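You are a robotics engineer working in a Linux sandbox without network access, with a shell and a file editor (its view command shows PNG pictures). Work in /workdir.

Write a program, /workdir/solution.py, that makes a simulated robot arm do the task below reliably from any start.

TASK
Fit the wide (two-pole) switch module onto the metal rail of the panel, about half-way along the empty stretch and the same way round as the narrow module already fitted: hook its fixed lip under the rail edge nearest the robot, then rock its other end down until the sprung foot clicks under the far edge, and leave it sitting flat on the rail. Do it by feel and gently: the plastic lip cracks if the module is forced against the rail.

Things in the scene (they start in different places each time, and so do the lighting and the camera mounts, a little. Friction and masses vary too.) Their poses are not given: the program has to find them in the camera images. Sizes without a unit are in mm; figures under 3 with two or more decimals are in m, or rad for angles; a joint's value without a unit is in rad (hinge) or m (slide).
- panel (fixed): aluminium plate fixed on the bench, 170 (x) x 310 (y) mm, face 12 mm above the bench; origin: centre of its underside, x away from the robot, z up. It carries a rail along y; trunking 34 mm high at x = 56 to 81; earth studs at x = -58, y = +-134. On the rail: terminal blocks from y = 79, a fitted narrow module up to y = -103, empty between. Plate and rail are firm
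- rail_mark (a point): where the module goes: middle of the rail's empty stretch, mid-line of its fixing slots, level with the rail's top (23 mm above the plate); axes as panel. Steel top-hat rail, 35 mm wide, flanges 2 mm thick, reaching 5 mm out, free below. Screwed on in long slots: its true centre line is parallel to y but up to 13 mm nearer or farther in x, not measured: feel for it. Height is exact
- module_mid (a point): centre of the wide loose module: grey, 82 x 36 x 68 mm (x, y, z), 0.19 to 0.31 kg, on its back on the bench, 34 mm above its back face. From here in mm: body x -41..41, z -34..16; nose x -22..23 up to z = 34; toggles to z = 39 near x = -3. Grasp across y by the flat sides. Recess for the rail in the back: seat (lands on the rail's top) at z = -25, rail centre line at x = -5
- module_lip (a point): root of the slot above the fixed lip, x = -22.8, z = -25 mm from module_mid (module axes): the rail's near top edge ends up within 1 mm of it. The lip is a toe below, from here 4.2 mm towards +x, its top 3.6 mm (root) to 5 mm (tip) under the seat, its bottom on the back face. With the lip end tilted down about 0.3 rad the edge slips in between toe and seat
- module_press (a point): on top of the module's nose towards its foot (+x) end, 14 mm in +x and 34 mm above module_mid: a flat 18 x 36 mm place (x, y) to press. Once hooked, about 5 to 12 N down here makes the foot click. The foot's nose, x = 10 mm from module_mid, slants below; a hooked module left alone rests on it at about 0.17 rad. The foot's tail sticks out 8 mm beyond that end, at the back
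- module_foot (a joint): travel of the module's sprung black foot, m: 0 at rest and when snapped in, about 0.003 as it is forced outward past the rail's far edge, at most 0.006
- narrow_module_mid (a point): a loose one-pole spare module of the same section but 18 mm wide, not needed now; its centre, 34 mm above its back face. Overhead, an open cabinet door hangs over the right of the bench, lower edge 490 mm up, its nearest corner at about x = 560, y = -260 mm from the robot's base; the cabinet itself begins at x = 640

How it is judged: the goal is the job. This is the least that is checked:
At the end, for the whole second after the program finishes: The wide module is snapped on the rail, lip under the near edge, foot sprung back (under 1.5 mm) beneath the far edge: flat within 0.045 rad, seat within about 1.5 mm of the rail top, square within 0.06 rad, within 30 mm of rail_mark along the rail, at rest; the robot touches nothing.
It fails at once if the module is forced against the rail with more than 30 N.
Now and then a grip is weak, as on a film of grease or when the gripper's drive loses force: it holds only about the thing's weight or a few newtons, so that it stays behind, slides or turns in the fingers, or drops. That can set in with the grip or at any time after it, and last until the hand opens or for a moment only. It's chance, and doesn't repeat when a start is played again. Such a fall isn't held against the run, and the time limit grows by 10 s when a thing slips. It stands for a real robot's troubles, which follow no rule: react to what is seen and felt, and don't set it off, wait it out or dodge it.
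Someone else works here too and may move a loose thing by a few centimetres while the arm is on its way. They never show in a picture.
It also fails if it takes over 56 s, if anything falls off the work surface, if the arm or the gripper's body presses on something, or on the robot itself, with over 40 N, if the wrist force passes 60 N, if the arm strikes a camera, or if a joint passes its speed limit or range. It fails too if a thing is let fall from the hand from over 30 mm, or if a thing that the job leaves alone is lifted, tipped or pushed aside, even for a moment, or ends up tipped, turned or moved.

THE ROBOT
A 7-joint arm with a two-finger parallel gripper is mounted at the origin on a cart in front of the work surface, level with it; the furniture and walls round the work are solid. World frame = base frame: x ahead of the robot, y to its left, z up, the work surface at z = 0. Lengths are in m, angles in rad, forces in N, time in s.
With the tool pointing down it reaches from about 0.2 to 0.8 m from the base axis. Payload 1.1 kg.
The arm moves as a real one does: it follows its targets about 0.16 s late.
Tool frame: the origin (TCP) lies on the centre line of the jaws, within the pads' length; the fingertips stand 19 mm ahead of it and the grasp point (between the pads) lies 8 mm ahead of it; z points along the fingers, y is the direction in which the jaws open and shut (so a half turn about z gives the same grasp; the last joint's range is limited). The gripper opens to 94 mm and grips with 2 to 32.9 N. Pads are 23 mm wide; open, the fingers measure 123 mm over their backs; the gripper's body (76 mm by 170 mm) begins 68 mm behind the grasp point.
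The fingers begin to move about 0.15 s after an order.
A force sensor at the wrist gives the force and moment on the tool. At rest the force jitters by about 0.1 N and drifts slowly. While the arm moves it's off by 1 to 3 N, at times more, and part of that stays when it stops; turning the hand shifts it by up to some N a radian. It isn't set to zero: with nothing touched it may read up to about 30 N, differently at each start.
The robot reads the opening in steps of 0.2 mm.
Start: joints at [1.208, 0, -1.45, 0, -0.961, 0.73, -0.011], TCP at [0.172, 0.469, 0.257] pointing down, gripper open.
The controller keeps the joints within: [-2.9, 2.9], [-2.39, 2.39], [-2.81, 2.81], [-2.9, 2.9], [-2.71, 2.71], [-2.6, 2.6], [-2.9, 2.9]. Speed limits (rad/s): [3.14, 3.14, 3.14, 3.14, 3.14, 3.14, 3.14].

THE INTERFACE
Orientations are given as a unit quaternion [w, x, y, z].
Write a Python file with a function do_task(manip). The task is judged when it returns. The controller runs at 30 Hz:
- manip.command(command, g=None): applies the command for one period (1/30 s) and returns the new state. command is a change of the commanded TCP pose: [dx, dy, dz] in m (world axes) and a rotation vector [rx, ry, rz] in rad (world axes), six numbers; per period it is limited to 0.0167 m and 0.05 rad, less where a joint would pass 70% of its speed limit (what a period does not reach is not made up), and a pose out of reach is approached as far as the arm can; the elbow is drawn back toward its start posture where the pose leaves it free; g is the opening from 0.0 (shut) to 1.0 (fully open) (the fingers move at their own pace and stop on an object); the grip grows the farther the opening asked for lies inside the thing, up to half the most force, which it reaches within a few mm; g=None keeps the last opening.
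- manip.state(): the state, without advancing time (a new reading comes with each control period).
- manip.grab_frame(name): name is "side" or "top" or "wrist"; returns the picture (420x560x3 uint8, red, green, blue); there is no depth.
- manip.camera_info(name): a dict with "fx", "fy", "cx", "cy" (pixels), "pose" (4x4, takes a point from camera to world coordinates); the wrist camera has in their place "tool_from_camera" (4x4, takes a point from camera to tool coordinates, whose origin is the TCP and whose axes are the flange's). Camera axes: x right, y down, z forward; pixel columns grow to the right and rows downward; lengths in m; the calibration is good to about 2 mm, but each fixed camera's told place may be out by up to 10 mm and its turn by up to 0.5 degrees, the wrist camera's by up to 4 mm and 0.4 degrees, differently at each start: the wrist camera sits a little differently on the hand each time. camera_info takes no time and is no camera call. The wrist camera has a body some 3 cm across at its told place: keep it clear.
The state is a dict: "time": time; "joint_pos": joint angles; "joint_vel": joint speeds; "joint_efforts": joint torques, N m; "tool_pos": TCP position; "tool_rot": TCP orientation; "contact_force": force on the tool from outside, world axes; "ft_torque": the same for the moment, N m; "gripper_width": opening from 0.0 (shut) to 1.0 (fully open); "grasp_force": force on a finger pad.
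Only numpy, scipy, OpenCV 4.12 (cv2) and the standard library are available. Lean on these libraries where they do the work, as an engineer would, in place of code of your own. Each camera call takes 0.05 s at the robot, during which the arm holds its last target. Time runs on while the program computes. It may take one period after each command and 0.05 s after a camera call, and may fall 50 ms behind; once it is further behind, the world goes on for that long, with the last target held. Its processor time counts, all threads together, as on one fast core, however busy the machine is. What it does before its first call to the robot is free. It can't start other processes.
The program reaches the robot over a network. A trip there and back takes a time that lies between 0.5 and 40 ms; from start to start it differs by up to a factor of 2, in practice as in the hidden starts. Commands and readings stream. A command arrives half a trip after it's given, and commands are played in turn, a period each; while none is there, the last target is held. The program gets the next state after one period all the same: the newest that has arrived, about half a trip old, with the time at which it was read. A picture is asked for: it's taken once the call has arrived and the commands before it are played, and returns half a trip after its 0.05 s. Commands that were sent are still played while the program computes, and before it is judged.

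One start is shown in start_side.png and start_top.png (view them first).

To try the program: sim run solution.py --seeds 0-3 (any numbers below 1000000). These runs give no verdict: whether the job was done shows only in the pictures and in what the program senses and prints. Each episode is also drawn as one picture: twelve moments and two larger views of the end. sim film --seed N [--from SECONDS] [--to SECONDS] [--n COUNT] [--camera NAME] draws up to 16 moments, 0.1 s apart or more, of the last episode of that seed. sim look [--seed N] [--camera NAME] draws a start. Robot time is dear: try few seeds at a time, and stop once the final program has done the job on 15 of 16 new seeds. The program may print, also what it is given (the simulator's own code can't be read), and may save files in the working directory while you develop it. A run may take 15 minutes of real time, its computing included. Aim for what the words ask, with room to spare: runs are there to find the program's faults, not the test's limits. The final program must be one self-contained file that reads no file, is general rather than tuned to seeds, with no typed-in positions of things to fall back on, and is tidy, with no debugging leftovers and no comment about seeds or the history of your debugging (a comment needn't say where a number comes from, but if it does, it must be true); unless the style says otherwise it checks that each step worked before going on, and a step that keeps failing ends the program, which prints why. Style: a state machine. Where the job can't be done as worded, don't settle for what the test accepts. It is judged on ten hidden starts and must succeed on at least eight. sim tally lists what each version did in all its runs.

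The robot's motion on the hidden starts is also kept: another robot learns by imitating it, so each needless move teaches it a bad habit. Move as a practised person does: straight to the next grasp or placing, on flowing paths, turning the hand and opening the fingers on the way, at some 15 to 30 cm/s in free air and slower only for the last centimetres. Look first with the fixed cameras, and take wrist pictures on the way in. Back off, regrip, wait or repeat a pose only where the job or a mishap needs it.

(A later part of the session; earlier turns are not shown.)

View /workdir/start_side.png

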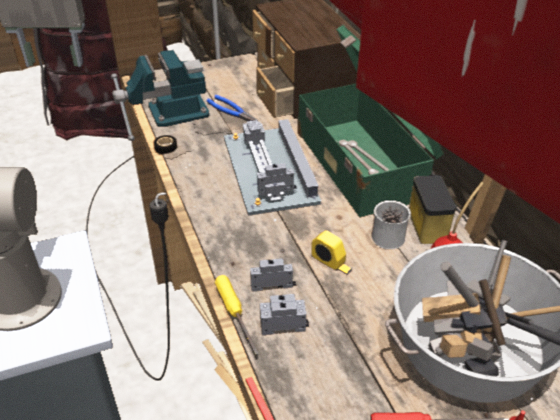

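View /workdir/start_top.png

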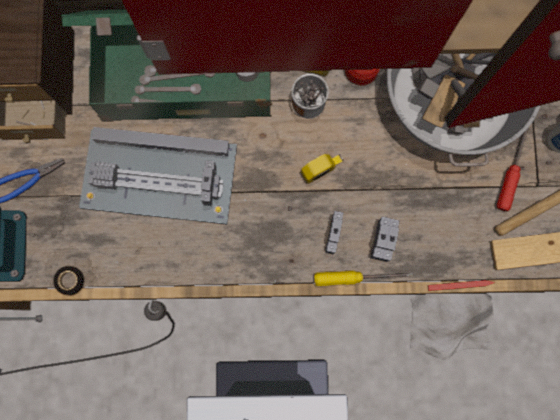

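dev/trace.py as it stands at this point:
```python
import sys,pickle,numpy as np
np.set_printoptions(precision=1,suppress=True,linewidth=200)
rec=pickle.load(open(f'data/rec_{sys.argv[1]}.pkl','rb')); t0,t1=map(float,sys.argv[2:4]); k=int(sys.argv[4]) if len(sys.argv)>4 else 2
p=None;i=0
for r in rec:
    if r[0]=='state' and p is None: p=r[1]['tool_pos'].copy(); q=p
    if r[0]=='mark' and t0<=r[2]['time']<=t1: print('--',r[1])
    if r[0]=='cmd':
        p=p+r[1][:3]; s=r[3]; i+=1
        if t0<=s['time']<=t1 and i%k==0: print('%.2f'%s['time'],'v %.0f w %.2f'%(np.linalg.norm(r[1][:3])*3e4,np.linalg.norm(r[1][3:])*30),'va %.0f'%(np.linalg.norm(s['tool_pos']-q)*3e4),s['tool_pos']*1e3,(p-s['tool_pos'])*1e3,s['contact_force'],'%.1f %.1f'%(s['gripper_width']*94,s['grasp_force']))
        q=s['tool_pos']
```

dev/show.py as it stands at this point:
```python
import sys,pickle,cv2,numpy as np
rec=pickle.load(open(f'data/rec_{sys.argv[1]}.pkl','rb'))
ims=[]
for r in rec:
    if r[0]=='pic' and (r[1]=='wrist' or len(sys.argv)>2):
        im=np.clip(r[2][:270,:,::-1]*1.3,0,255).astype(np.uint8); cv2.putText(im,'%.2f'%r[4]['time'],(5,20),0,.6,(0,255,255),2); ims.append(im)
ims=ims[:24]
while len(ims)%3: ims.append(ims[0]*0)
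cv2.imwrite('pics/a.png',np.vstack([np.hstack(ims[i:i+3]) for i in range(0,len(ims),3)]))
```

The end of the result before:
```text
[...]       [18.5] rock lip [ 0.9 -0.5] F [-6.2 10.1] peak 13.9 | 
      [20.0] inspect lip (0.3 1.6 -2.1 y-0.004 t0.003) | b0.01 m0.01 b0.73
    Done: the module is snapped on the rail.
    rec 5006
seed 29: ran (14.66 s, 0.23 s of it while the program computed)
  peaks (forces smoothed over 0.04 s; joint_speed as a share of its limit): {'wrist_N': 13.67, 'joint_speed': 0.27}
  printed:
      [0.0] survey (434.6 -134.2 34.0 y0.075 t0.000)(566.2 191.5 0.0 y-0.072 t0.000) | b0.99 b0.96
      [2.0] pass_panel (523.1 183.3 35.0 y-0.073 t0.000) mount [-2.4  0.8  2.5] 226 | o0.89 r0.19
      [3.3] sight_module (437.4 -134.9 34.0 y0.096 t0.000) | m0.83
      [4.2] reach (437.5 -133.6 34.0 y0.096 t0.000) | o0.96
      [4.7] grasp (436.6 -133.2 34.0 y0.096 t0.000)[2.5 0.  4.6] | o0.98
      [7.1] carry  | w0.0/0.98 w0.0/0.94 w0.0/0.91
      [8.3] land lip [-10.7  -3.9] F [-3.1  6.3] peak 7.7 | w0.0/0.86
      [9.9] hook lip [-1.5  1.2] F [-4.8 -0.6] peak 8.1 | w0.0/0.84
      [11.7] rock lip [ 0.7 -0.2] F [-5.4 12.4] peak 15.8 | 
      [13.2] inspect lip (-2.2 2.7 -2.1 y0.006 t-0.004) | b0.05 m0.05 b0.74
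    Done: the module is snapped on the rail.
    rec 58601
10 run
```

```bash
cd /workdir; grep -E "release" out1.txt | grep -v "\] release"; sim tally; python3 dev/trace.py 31685 7.9 17 3; python3 dev/show.py 31685; cp pics/a.png pics/m.png; python3 dev/show.py 38205
```

View /workdir/pics/m.png

View /workdir/pics/a.png

```text
    11.8 s: the lip found no firm stop; next: release
    8.2 s: the module slipped as it met the rail; next: release
    9.3 s: the lip found no firm stop; next: release
version 1, dev/probe0.py: 1 runs, on seeds 0; peak wrist force 0 N, highest fall 0 mm, largest shift of a thing to be left alone 0 mm
version 2, dev/probe1.py: 1 runs, on seeds 0; peak wrist force 32 N, highest fall 0 mm, largest shift of a thing to be left alone 0 mm
version 3, dev/run1.py: 1 runs, on seeds 0; peak wrist force 12 N, highest fall 0 mm, largest shift of a thing to be left alone 0 mm
version 4, dev/run.py: 4 runs, on seeds 1-4; peak wrist force 12 N, highest fall 0 mm, largest shift of a thing to be left alone 0 mm
version 5, dev/f_A.py: 1 runs, on seeds 5; peak wrist force 14 N, highest fall 0 mm, largest shift of a thing to be left alone 0 mm
version 6, dev/f_B.py: 1 runs, on seeds 6; peak wrist force 14 N, highest fall 0 mm, largest shift of a thing to be left alone 2 mm
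version 7, dev/f_D.py: 1 runs, on seeds 8; peak wrist force 10 N, highest fall 86 mm, largest shift of a thing to be left alone 3 mm
version 8, dev/run.py: 10 runs, on seeds 20-29; peak wrist force 23 N, highest fall 1 mm, largest shift of a thing to be left alone 9 mm
The program as it stands hasn't run.
-- land
7.93 v 9 w 0.00 va 344 [545.6 168.9  81.6] [ 0.1  1.3 -6.9] [-0.4 -0.7 -0.1] 36.1 16.4
8.03 v 9 w 0.00 va 24 [546.  169.8  77.8] [-0.2  0.4 -4. ] [ 0.1 -0.5  0.2] 35.9 16.3
8.13 v 9 w 0.00 va 11 [546.5 170.4  76.8] [-0.7 -0.2 -3.9] [-1.  -0.5  0.1] 35.9 16.4
8.23 v 9 w 0.00 va 13 [546.4 170.6  75.6] [-0.7 -0.5 -3.6] [-0.4 -0.8 -0.3] 35.9 16.4
8.33 v 9 w 0.00 va 14 [546.2 170.7  74.2] [-0.5 -0.5 -3.1] [-0.7 -0.7 -0.3] 35.9 16.4
8.43 v 9 w 0.00 va 12 [546.1 170.6  73. ] [-0.3 -0.4 -2.8] [-0.8 -0.5 -0.1] 35.9 16.5
8.53 v 9 w 0.00 va 10 [546.  170.6  71.9] [-0.2 -0.4 -2.6] [-0.8 -0.7 -0.3] 35.9 16.4
8.63 v 9 w 0.00 va 10 [546.  170.6  70.9] [-0.2 -0.4 -2.5] [-0.5 -0.3 -0.3] 35.9 16.4
8.73 v 9 w 0.00 va 9 [546.  170.6  69.9] [-0.2 -0.4 -2.4] [-0.4 -0.7 -0.2] 35.9 16.4
8.83 v 9 w 0.00 va 9 [545.9 170.5  69. ] [-0.2 -0.4 -2.4] [-0. -1. -0.] 35.9 16.5
8.93 v 9 w 0.00 va 9 [545.9 170.5  68.1] [-0.2 -0.4 -2.4] [-0.4 -0.9 -0.3] 35.9 16.4
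9.03 v 9 w 0.00 va 9 [545.9 170.5  67.2] [-0.2 -0.4 -2.4] [-0.2 -0.8 -0.3] 35.9 16.5
9.13 v 9 w 0.00 va 7 [546.2 170.6  66.6] [-0.5 -0.4 -2.7] [-1.1 -0.9  2.5] 35.9 16.5
-- hook
9.30 v 9 w 0.00 va 0 [546.7 170.7  66.4] [ 0.4 -0.5  1.1] [-1.1 -0.6  2.7] 35.9 16.4
9.40 v 9 w 0.00 va 1 [546.7 170.7  66.4] [ 1.2 -0.5  1.5] [-0.9 -1.   2.8] 35.9 16.4
9.50 v 9 w 0.00 va 9 [546.1 170.4  66.3] [ 2.5 -0.2  2.2] [-1.1 -0.7  3. ] 35.9 16.4
9.60 v 9 w 0.00 va 2 [546.1 170.4  66.2] [ 3.4 -0.2  2.7] [-1.7 -0.5  1.3] 35.9 16.5
9.70 v 9 w 0.00 va 16 [547.1 170.7  66.7] [ 3.2 -0.5  2.4] [-0.9 -1.   0.1] 35.9 16.5
9.80 v 9 w 0.00 va 21 [548.6 171.2  68. ] [ 2.6 -1.   1.4] [-0.9 -0.9 -0. ] 35.9 16.5
9.90 v 9 w 0.00 va 17 [549.9 171.7  69.2] [ 2.1 -1.5  0.5] [-0.7 -0.5 -0.6] 35.9 16.5
10.00 v 9 w 0.00 va 13 [550.8 172.4  69.9] [ 2.1 -2.2  0. ] [-0.2  0.1 -0.2] 35.9 16.5
10.10 v 9 w 0.00 va 11 [551.5 172.7  70.2] [ 2.3 -2.4 -0.1] [-0.6 -0.6 -0.2] 35.9 16.4
10.20 v 9 w 0.00 va 14 [552.6 171.8  70.5] [ 2.1 -1.5 -0.1] [-0.9 -0.5 -0.1] 35.9 16.4
10.30 v 9 w 0.00 va 12 [553.6 171.1  70.7] [ 2.  -0.8 -0.1] [-1.1 -0.5 -0.2] 35.9 16.4
10.40 v 9 w 0.00 va 9 [554.4 170.6  71. ] [ 2.  -0.3 -0.1] [-0.8 -0.8 -0.4] 35.9 16.4
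10.50 v 9 w 0.00 va 8 [555.2 170.4  71.2] [ 2.1 -0.1 -0.1] [-0.5 -0.6  0.2] 35.9 16.5
10.60 v 9 w 0.00 va 14 [556.2 170.3  71.4] [ 1.9 -0.  -0.1] [-0.6 -0.6 -0.2] 35.9 16.5
10.70 v 9 w 0.00 va 7 [557.3 170.4  71.8] [ 1.7 -0.1 -0.2] [-0.7 -0.7 -0.9] 35.9 16.5
10.80 v 9 w 0.00 va 9 [557.9 170.5  71.8] [ 2.  -0.1  0. ] [-1.  -0.8 -0.4] 35.9 16.4
10.90 v 9 w 0.00 va 10 [558.9 170.5  72. ] [ 1.9 -0.1  0. ] [-1.  -0.7 -0.8] 35.9 16.5
11.00 v 9 w 0.00 va 11 [559.9 170.5  72.3] [ 1.8 -0.1 -0.1] [-1.  -0.5 -0.8] 35.9 16.4
11.10 v 9 w 0.00 va 11 [560.9 170.5  72.7] [ 1.6 -0.2 -0.2] [-1.5 -0.7 -0.6] 35.9 16.4
11.20 v 9 w 0.00 va 10 [561.8 170.6  72.9] [ 1.6 -0.2 -0.3] [-1.4 -0.8 -0.4] 35.9 16.5
11.30 v 9 w 0.00 va 9 [562.8 170.6  73.2] [ 1.5 -0.2 -0.3] [-1.7 -1.1 -0.7] 35.9 16.4
11.40 v 9 w 0.00 va 10 [563.7 170.7  73.5] [ 1.5 -0.3 -0.3] [-1.5 -1.  -0.7] 35.9 16.5
11.50 v 9 w 0.00 va 3 [564.3 170.7  73.6] [ 1.7 -0.3 -0.2] [-2.8 -0.8 -0.1] 35.9 16.5
11.60 v 9 w 0.00 va 3 [564.5 170.7  73.4] [ 2.4 -0.3  0.3] [-4.1 -0.7  0.1] 35.9 16.4
11.77 v 85 w 0.00 va 9 [564.8 170.6  72.9] [-0.   0.   0.1] [-7.1 -0.5 -0.3] 35.9 16.4
-- release
11.87 v 0 w 0.00 va 1 [564.8 170.6  72.8] [-0.1  0.   0.2] [-6.5 -0.6 -0.8] 35.9 16.5
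11.97 v 0 w 0.00 va 55 [566.3 171.2  73.7] [-1.6 -0.5 -0.7] [-0.3 -0.8  3.2] 38.3 0.0
12.07 v 0 w 0.00 va 6 [567.2 171.6  73.9] [-2.5 -1.  -0.9] [-1.  -0.9  1.4] 54.9 0.0
-- inspect
12.17 v 60 w 0.01 va 4 [567.4 171.7  74.1] [-4.  -1.1  2.5] [-0.5 -0.6  2.3] 63.0 0.0
12.27 v 126 w 0.07 va 36 [567.8 171.9  75.8] [-7.9 -1.3 10.1] [-0.5 -0.3  1.9] 63.9 0.0
12.37 v 192 w 0.25 va 86 [565.6 170.5  81.8] [-12.4  -0.   19.8] [-0.7  0.   1.4] 63.9 0.0
12.47 v 206 w 0.48 va 140 [557.6 167.2  90.2] [-13.7   3.2  30. ] [-1.5 -1.   1.1] 63.9 0.0
12.57 v 196 w 0.64 va 191 [548.2 167.5 104.9] [-14.4   2.8  32.5] [-0.7 -1.5  0.5] 63.9 0.0
12.67 v 185 w 0.77 va 206 [539.3 170.  123.2] [-15.9   0.1  30. ] [-1.6 -0.9  2.8] 63.9 0.0
12.77 v 141 w 0.66 va 227 [529.6 171.2 142.4] [-15.7  -1.1  23.6] [-0.6 -2.1  2.7] 63.9 0.0
12.87 v 85 w 0.40 va 178 [521.  171.7 160.2] [-13.3  -1.6  14.1] [-0.2  0.1  2.9] 63.9 0.0
12.97 v 22 w 0.10 va 120 [513.4 171.7 171.8] [-8.4 -1.7  6.1] [-1.2  0.7  2.1] 63.9 0.0
13.07 v 0 w 0.00 va 66 [508.5 171.6 178.6] [-3.7 -1.6 -0.2] [-0.7 -1.2  2.4] 63.9 0.0
13.17 v 0 w 0.00 va 21 [506.  171.4 180.9] [-1.3 -1.4 -2.6] [-0.3 -0.6  2.2] 63.9 0.0
-- press
13.49 v 30 w 0.08 va 3 [504.6 170.4 179.3] [ 1.4 -0.4 -1.4] [-0.6 -0.9  2. ] 63.9 0.0
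13.59 v 94 w 0.27 va 5 [504.8 170.3 179. ] [ 8.3 -0.  -3.2] [-0.8 -0.7  2.1] 63.9 0.0
13.69 v 137 w 0.38 va 52 [506.9 171.  178.2] [18.3 -0.4 -6.4] [-1.6 -0.6  1.3] 51.5 0.0
13.79 v 138 w 0.37 va 136 [518.2 172.7 177.6] [ 19.7  -1.7 -11.1] [-0.8 -0.8  3.7] 32.0 0.0
13.89 v 139 w 0.34 va 136 [531.9 172.  174.7] [ 17.9  -0.6 -15.2] [-0.7 -1.   4.1] 11.7 0.0
13.99 v 142 w 0.28 va 138 [543.3 171.1 167.3] [ 17.    0.6 -17.3] [-1.2 -1.5  2.4] 1.5 0.0
14.09 v 133 w 0.14 va 140 [553.9 170.5 158.2] [ 13.1   1.4 -20.4] [-1.1  0.   2.5] 0.5 0.0
14.19 v 63 w 0.01 va 136 [562.9 170.3 147.8] [  5.6   1.6 -18.5] [ 0.6 -0.3  2. ] 0.5 0.0
14.29 v 9 w 0.00 va 107 [567.  169.9 136.6] [  1.6   2.1 -10.1] [-0.2  1.1  1.7] 0.5 0.0
14.39 v 9 w 0.00 va 51 [568.1 169.7 129.6] [ 0.5  2.3 -4. ] [ 0.1 -0.5  2.1] 0.5 0.0
14.49 v 9 w 0.00 va 17 [569.  170.  127.5] [-0.4  2.  -2.7] [-0.2 -0.7  1.7] 0.5 0.0
14.59 v 9 w 0.00 va 13 [569.2 171.2 126.8] [-0.7  0.8 -2.9] [-0.3 -0.7  1.9] 0.5 0.0
14.69 v 9 w 0.00 va 12 [569.1 171.9 125.9] [-0.6  0.1 -2.9] [-0.3 -0.3  2. ] 0.5 0.0
14.79 v 9 w 0.00 va 11 [569.  172.2 124.8] [-0.4 -0.2 -2.7] [-0.7 -0.6  2. ] 0.5 0.0
14.89 v 9 w 0.00 va 11 [568.9 172.3 123.7] [-0.3 -0.4 -2.6] [-0.1 -0.5  2.1] 0.5 0.0
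14.99 v 9 w 0.00 va 10 [568.8 172.4 122.7] [-0.2 -0.4 -2.5] [-0.3 -0.7  2. ] 0.5 0.0
15.09 v 9 w 0.00 va 9 [568.8 172.4 121.8] [-0.2 -0.4 -2.4] [ 0.  -0.3  2.2] 0.5 0.0
15.19 v 9 w 0.00 va 9 [568.8 172.4 120.8] [-0.2 -0.4 -2.4] [-0.1 -0.6  1.9] 0.5 0.0
15.29 v 9 w 0.00 va 9 [568.8 172.4 119.9] [-0.2 -0.4 -2.4] [-0.4 -0.7  2.3] 0.5 0.0
15.39 v 9 w 0.00 va 10 [568.8 172.4 119. ] [-0.2 -0.4 -2.4] [-0.4 -1.   2. ] 0.5 0.0
15.49 v 9 w 0.00 va 9 [568.7 172.4 118.1] [-0.2 -0.4 -2.3] [-0.3 -0.6  1.9] 0.5 0.0
15.59 v 9 w 0.00 va 6 [569.  172.4 117.5] [-0.4 -0.4 -2.7] [-0.4 -0.7  4.2] 0.5 1.1
-- rock
15.69 v 23 w 0.24 va 12 [569.7 172.5 117.2] [ 2.7 -0.5 -2.2] [ 0.4 -1.4  9.8] 0.5 3.6
15.79 v 23 w 0.24 va 18 [572.  173.2 116.4] [ 2.6 -1.2 -2. ] [ 1.3 -2.5 12.4] 0.5 4.7
15.89 v 23 w 0.24 va 36 [574.6 174.2 115.6] [ 2.2 -2.2 -1.9] [ 2.4 -3.4  9. ] 0.5 3.3
15.99 v 24 w 0.24 va 31 [577.5 175.1 114.5] [ 1.6 -3.  -1.7] [ 2.9 -2.9  8.3] 0.5 3.1
16.09 v 24 w 0.24 va 12 [578.2 175.6 113.2] [ 3.2 -3.5 -1.4] [-1.6 -3.  13.5] 0.5 5.6
16.19 v 20 w 0.24 va 26 [579.8 175.7 113.1] [ 3.5 -3.5 -2. ] [-2.2 -2.7 14.8] 0.5 6.7
16.29 v 20 w 0.24 va 26 [582.5 175.8 113.1] [ 2.7 -3.6 -2.6] [-2.1 -2.4 16.5] 0.5 7.3
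16.39 v 8 w 0.11 va 9 [583.6 175.8 112.9] [ 3.2 -3.6 -2.7] [-5.2 -2.5 20.6] 0.5 9.0
16.49 v 148 w 0.00 va 7 [584.3 175.7 112.6] [-0.2  0.   0.1] [-7.4 -3.2 24.3] 0.5 10.6
-- release
-- inspect
16.59 v 58 w 0.00 va 3 [584.4 175.9 112.6] [-0.4 -0.1  3.7] [-5.8 -3.6 18.5] 0.5 8.0
16.69 v 119 w 0.00 va 5 [584.1 176.  112.8] [-1.  -0.3 12.8] [-1.4 -1.6  5.9] 2.7 1.9
16.79 v 184 w 0.01 va 45 [581.5 176.2 114. ] [-3.7 -0.7 26.8] [-0.7 -0.9  1.6] 19.3 0.0
16.89 v 211 w 0.02 va 128 [577.7 176.1 122.3] [-13.8  -0.8  34. ] [ 0.8 -1.5  0.4] 39.3 0.0
16.99 v 211 w 0.02 va 229 [573.2 175.1 141.4] [-28.3  -0.3  23.7] [-0.7 -2.4  1.4] 58.3 0.0
```

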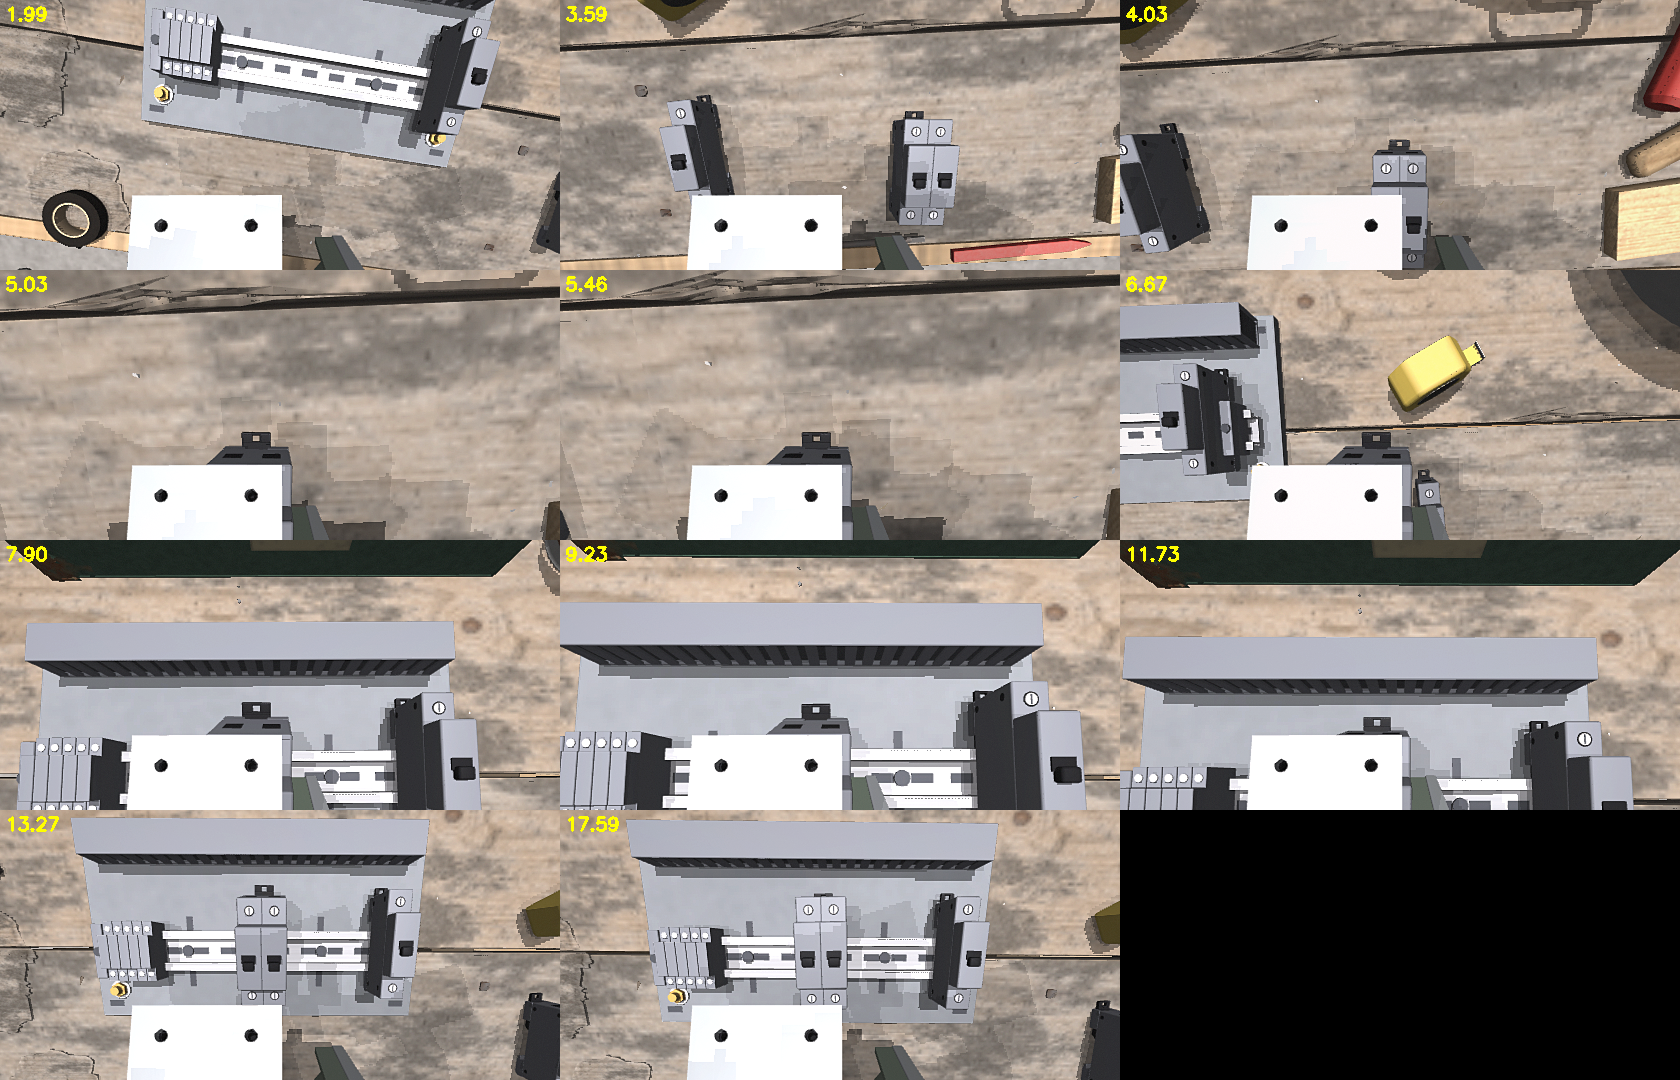

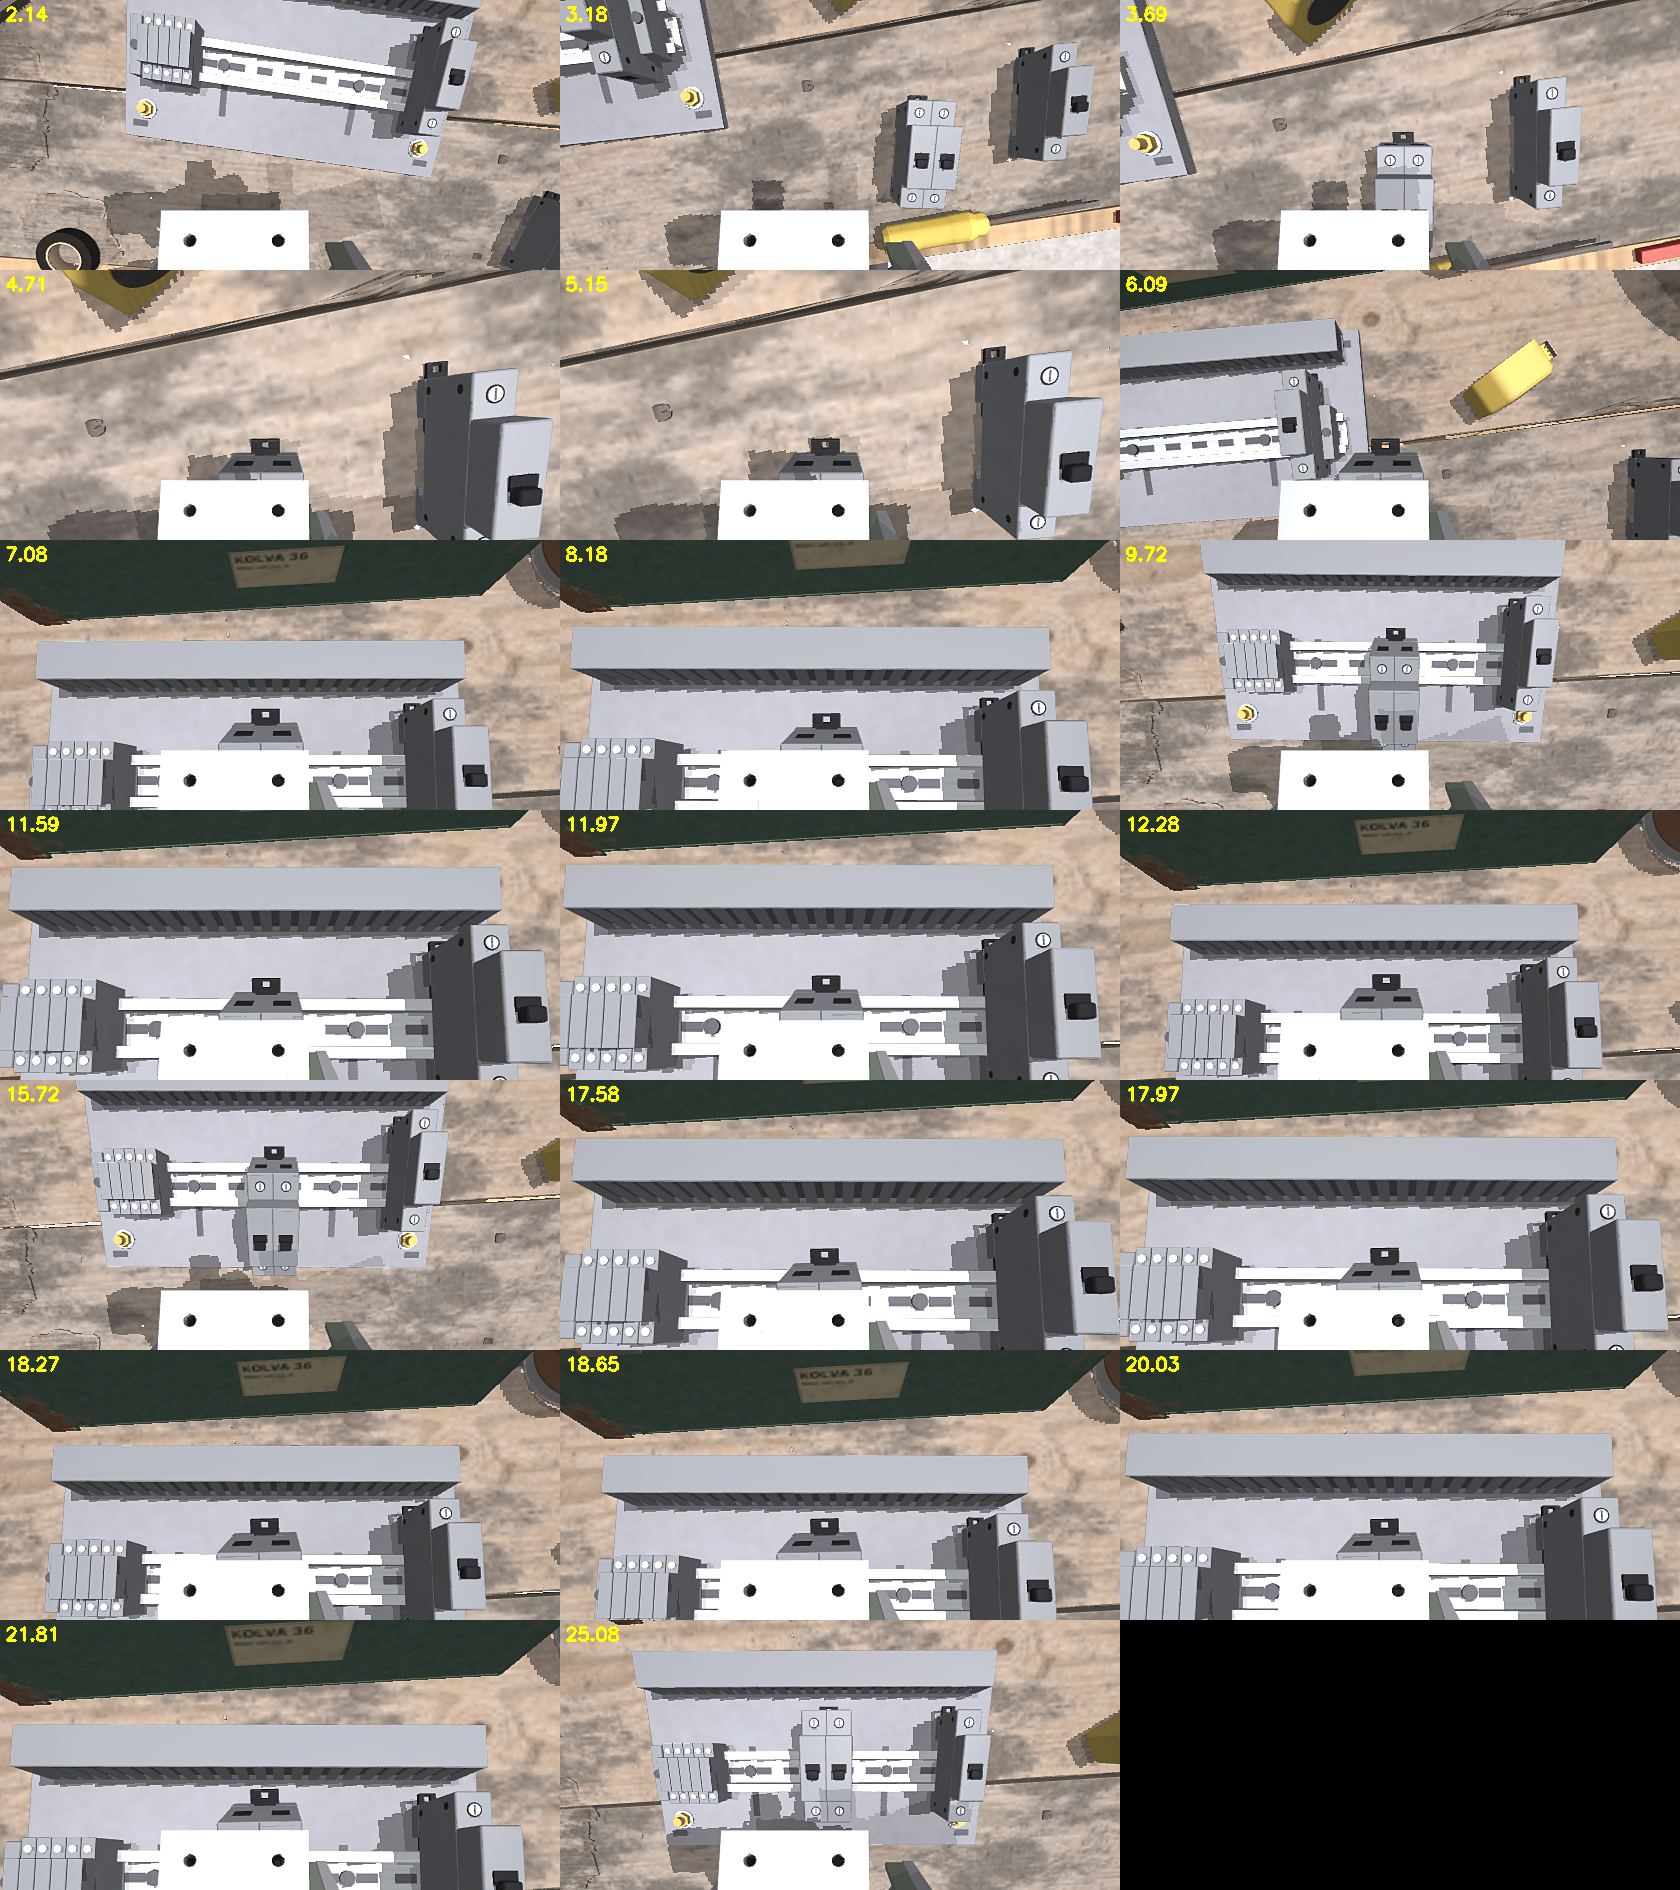

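```bash
cd /workdir; ls pics | grep film; cat > dev/diff.py <<'E'
import sys,re,pickle,cv2,numpy as np
t=open(sys.argv[1]).read()
seeds=re.findall(r'^seed (\d+): ran',t,re.M); keys=re.findall(r'rec (\d+)',t); files=dict(re.findall(r'seed (\d+) drawn, picture: (\S+)',t))
out=[]
for s,k in zip(seeds,keys):
    a=[r for r in pickle.load(open(f'data/rec_{k}.pkl','rb')) if r[0]=='pic'][0][2][:,:,::-1]
    b=cv2.resize(cv2.imread(files[s])[675:,600:],(560,420),interpolation=cv2.INTER_AREA)
    g=lambda x:(lambda y:np.clip((y-y.mean())/y.std()*50+120,0,255))(cv2.cvtColor(np.ascontiguousarray(x[135:305,270:450]),cv2.COLOR_BGR2GRAY).astype(float))
    o=cv2.resize(np.dstack([g(b),g(b),g(a)]).astype(np.uint8),None,fx=2.4,fy=2.4,interpolation=cv2.INTER_CUBIC); cv2.putText(o,s,(5,20),0,.7,(0,255,255),2); out.append(o)
while len(out)%4: out.append(out[0]*0)
cv2.imwrite('pics/m.png',np.vstack([np.hstack(out[i:i+4]) for i in range(0,len(out),4)]))
E
python3 dev/diff.py out1.txt
```

View /workdir/pics/m.png

```text
film_10_8.png
film_20_20.png
film_20_21.png
film_20_22.png
film_20_23.png
film_20_24.png
film_20_25.png
film_20_26.png
film_20_27.png
film_20_28.png
film_20_29.png
film_2_0.png
film_3_0.png
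film_7_1.png
film_7_2.png
film_7_3.png
film_7_4.png
film_8_5.png
film_9_6.png
```

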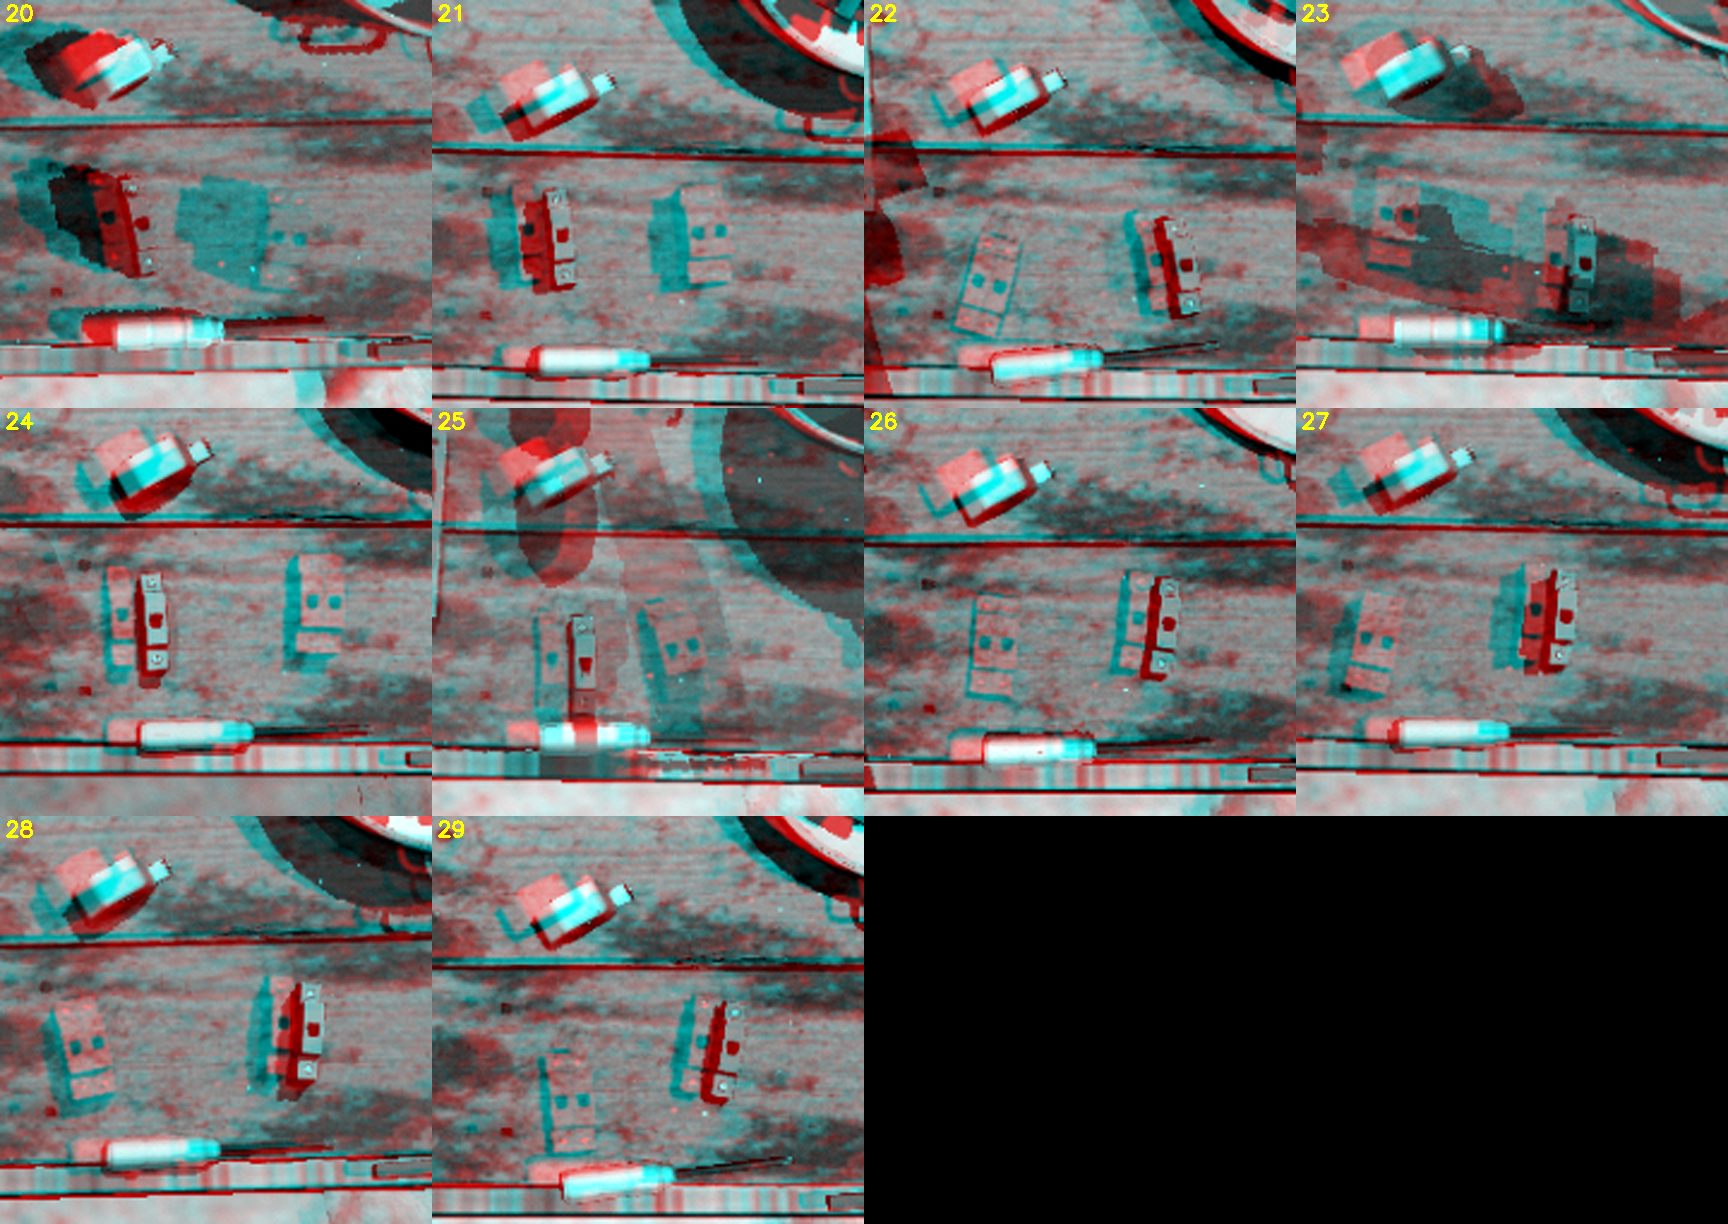

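```bash
cd /workdir; python3 dev/trace.py 46062 4.0 5.4 1; python3 dev/trace.py 58601 4.6 5.4 1; sim film --seed 29 --from 3.8 --to 5.6 --n 12 --camera side;  python3 dev/show.py 46062
```

View /workdir/pics/a.png

```text
4.03 v 49 w 0.00 va 155 [ 441.9 -124.    58.5] [ -3.    1.1 -19.9] [-1.4 -4.4 -8.8] 63.9 0.0
4.06 v 39 w 0.00 va 143 [ 441.  -123.6   53.8] [ -2.3   0.7 -16.5] [-1.4 -4.4 -8.6] 63.9 0.0
4.09 v 11 w 0.00 va 127 [ 440.3 -123.3   49.7] [ -1.6   0.3 -12.7] [-1.6 -5.5 -8.6] 63.9 0.0
-- grasp
4.12 v 0 w 0.00 va 105 [ 439.6 -123.    46.2] [-0.9  0.1 -9.2] [-2.2 -4.5 -9.1] 63.9 0.0
4.16 v 0 w 0.00 va 83 [ 439.1 -122.8   43.5] [-0.4 -0.1 -6.5] [-1.8 -4.8 -8.6] 63.9 0.0
4.19 v 0 w 0.00 va 60 [ 438.9 -122.7   41.5] [-0.2 -0.2 -4.5] [-2.  -4.8 -8.9] 63.9 0.0
4.22 v 0 w 0.00 va 41 [ 438.7 -122.6   40.2] [-0.  -0.3 -3.2] [-2.2 -5.  -8.9] 63.9 0.0
4.26 v 0 w 0.00 va 24 [ 438.7 -122.6   39.4] [-0.  -0.4 -2.4] [-2.1 -4.6 -9. ] 63.9 0.0
4.29 v 0 w 0.00 va 14 [ 438.8 -122.6   38.9] [-0.1 -0.4 -1.9] [-2.2 -4.4 -8.8] 61.7 0.0
4.33 v 0 w 0.00 va 8 [ 439.  -122.6   38.7] [-0.3 -0.3 -1.7] [-1.8 -4.4 -8.9] 57.1 0.0
4.36 v 0 w 0.00 va 6 [ 439.2 -122.6   38.6] [-0.5 -0.3 -1.6] [-1.6 -4.7 -8.5] 51.5 0.0
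4.39 v 0 w 0.00 va 4 [ 439.3 -122.6   38.6] [-0.6 -0.3 -1.6] [-1.9 -4.6 -8.5] 45.1 0.0
4.42 v 0 w 0.00 va 2 [ 439.4 -122.7   38.6] [-0.7 -0.3 -1.6] [-2.  -4.5 -7.9] 38.6 1.8
4.46 v 0 w 0.00 va 3 [ 439.4 -122.6   38.6] [-0.7 -0.4 -1.6] [-1.7 -3.4 -8.5] 35.9 16.4
4.49 v 0 w 0.00 va 2 [ 439.4 -122.6   38.6] [-0.7 -0.3 -1.6] [-2.2 -4.6 -7.6] 35.9 16.4
4.53 v 0 w 0.00 va 0 [ 439.4 -122.6   38.6] [-0.7 -0.3 -1.6] [-2.1 -4.7 -7.4] 35.9 16.4
-- carry
4.63 v 27 w 0.00 va 0 [ 439.4 -122.6   38.6] [-0.7 -0.3 -0.7] [-1.7 -4.5 -7.4] 35.9 16.4
4.67 v 27 w 0.00 va 0 [ 439.4 -122.6   38.6] [-0.7 -0.3  0.2] [-1.9 -4.5 -7.6] 35.9 16.4
4.70 v 51 w 0.00 va 0 [ 439.4 -122.6   38.6] [-0.7 -0.3  1.9] [-1.8 -4.8 -7.7] 35.9 16.4
4.73 v 78 w 0.00 va 0 [ 439.4 -122.6   38.6] [-0.7 -0.3  4.5] [-1.9 -4.7 -7.7] 35.9 16.4
4.77 v 103 w 0.00 va 0 [ 439.4 -122.6   38.6] [-0.7 -0.3  7.9] [-2.  -4.5 -7.6] 35.9 16.4
4.80 v 125 w 0.00 va 0 [ 439.4 -122.6   38.6] [-0.7 -0.3 12.1] [-2.  -4.5 -7.5] 35.9 16.4
4.83 v 147 w 0.00 va 2 [ 439.4 -122.6   38.6] [-0.7 -0.3 17. ] [-0.8 -4.6 -8.4] 35.9 16.4
4.87 v 171 w 0.00 va 25 [ 438.6 -122.4   38.7] [ 0.1 -0.6 22.5] [ -0.2  -4.2 -10.8] 35.9 16.4
4.90 v 193 w 0.00 va 59 [ 436.9 -121.9   39.5] [ 1.8 -1.1 28.1] [ -1.3  -4.1 -11.4] 35.9 16.4
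4.93 v 216 w 0.00 va 86 [ 434.7 -121.2   41.3] [ 4.  -1.7 33.6] [ -2.2  -3.5 -12.9] 35.9 16.4
4.97 v 239 w 0.00 va 109 [ 433.1 -120.8   44.6] [ 5.6 -2.2 38.3] [ -2.3  -3.4 -12.6] 35.9 16.4
5.07 v 262 w 0.00 va 545 [ 434.7 -121.2   62.6] [ 4.  -1.6 28.9] [ -2.1  -4.9 -10.6] 35.9 16.4
5.10 v 275 w 0.04 va 205 [ 436.6 -121.8   69.2] [ 2.4 -0.3 31.5] [ -1.5  -5.2 -10.2] 35.9 16.4
5.13 v 276 w 0.08 va 179 [ 438.  -122.2   75. ] [ 1.6  1.7 34.8] [ -1.3  -4.8 -10.9] 35.9 16.4
5.17 v 275 w 0.14 va 169 [ 438.5 -122.3   80.6] [ 2.3  4.5 37.8] [ -2.3  -4.6 -12. ] 35.9 16.4
5.20 v 264 w 0.19 va 181 [ 438.3 -122.1   86.6] [ 3.9  8.  39.6] [ -3.   -5.1 -12.4] 35.9 16.4
5.23 v 251 w 0.24 va 203 [ 438.2 -121.4   93.3] [ 5.9 12.  39.6] [ -2.2  -4.6 -11.8] 35.9 16.4
5.27 v 250 w 0.30 va 226 [ 438.7 -120.3  100.8] [ 7.7 16.7 37.7] [ -1.7  -4.7 -12.1] 35.9 16.4
5.30 v 260 w 0.35 va 245 [ 439.8 -118.7  108.7] [ 9.3 21.9 34.4] [ -2.3  -4.4 -12.6] 35.9 16.4
5.33 v 269 w 0.40 va 255 [ 441.6 -116.3  116.7] [10.6 27.2 29.9] [ -1.8  -6.  -12.3] 35.9 16.4
5.37 v 269 w 0.42 va 255 [ 443.7 -113.1  124.2] [11.6 32.  24.6] [ -0.5  -5.7 -10.2] 35.9 16.4
5.40 v 269 w 0.43 va 252 [ 446.1 -108.9  131.1] [12.5 36.1 19.1] [-1.7 -5.6 -9.3] 35.9 16.4
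4.62 v 0 w 0.00 va 2 [ 439.2 -133.5   38.6] [-0.7 -0.  -1.6] [-3.5  2.6 -0.1] 36.1 16.4
4.65 v 0 w 0.00 va 0 [ 439.1 -133.5   38.6] [-0.7 -0.  -1.6] [-3.4  2.8 -0. ] 36.1 16.4
-- carry
4.75 v 27 w 0.00 va 0 [ 439.2 -133.4   38.6] [-0.7 -0.  -0.7] [-3.5  2.7 -0.1] 36.1 16.4
4.78 v 27 w 0.00 va 0 [ 439.2 -133.5   38.6] [-0.7 -0.   0.2] [-3.7  2.4  0.1] 36.1 16.4
4.82 v 53 w 0.00 va 1 [ 439.1 -133.5   38.6] [-0.7 -0.   2. ] [-3.4  2.6 -0.2] 36.1 16.4
4.85 v 79 w 0.00 va 1 [ 439.1 -133.5   38.6] [-0.7 -0.   4.6] [-3.6  2.8  0.1] 36.1 16.4
4.88 v 105 w 0.00 va 0 [ 439.1 -133.5   38.6] [-0.7 -0.   8.1] [-3.5  2.8  0. ] 36.1 16.4
4.92 v 127 w 0.00 va 1 [ 439.2 -133.5   38.6] [-0.7 -0.  12.3] [-3.5  2.7  0. ] 36.1 16.4
4.95 v 150 w 0.00 va 4 [ 439.  -133.4   38.6] [-0.6 -0.1 17.3] [-2.3  2.1 -0.9] 36.1 16.4
4.98 v 174 w 0.00 va 29 [ 438.1 -133.1   38.8] [ 0.4 -0.4 23. ] [-2.8  2.5 -4.3] 36.1 16.4
5.02 v 197 w 0.00 va 61 [ 436.4 -132.6   39.6] [ 2.1 -0.9 28.7] [-2.7  2.9 -4.4] 36.1 16.4
5.05 v 220 w 0.00 va 86 [ 434.2 -131.9   41.4] [ 4.2 -1.6 34.2] [-3.4  3.3 -5.4] 36.1 16.4
5.08 v 243 w 0.00 va 111 [ 432.7 -131.4   44.7] [ 5.8 -2.1 39. ] [-4.6  2.9 -5.2] 36.1 16.4
5.18 v 266 w 0.01 va 555 [ 434.3 -131.9   63.2] [ 4.2 -1.4 29.4] [-4.   4.2 -2.4] 36.1 16.4
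5.22 v 278 w 0.03 va 209 [ 436.2 -132.5   69.8] [ 2.5  0.1 32. ] [-3.2  2.9 -3. ] 36.1 16.4
5.25 v 279 w 0.07 va 183 [ 437.7 -133.    75.7] [ 1.5  2.4 35.2] [-2.2  2.8 -4.8] 36.1 16.4
5.28 v 277 w 0.11 va 172 [ 438.2 -133.2   81.4] [ 1.9  5.5 38.2] [-4.1  2.8 -5.1] 36.1 16.4
5.32 v 264 w 0.15 va 184 [ 438.  -132.8   87.5] [ 3.3  9.3 39.7] [-4.5  2.9 -6. ] 36.1 16.4
5.35 v 253 w 0.19 va 205 [ 437.8 -132.1   94.3] [ 4.9 13.7 39.4] [-4.7  2.5 -4.5] 36.1 16.4
5.38 v 254 w 0.22 va 228 [ 438.2 -130.8  101.8] [ 6.2 18.7 37.4] [-4.   1.4 -3.7] 36.1 16.4
picture: /workdir/pics/part_2_29.png
```

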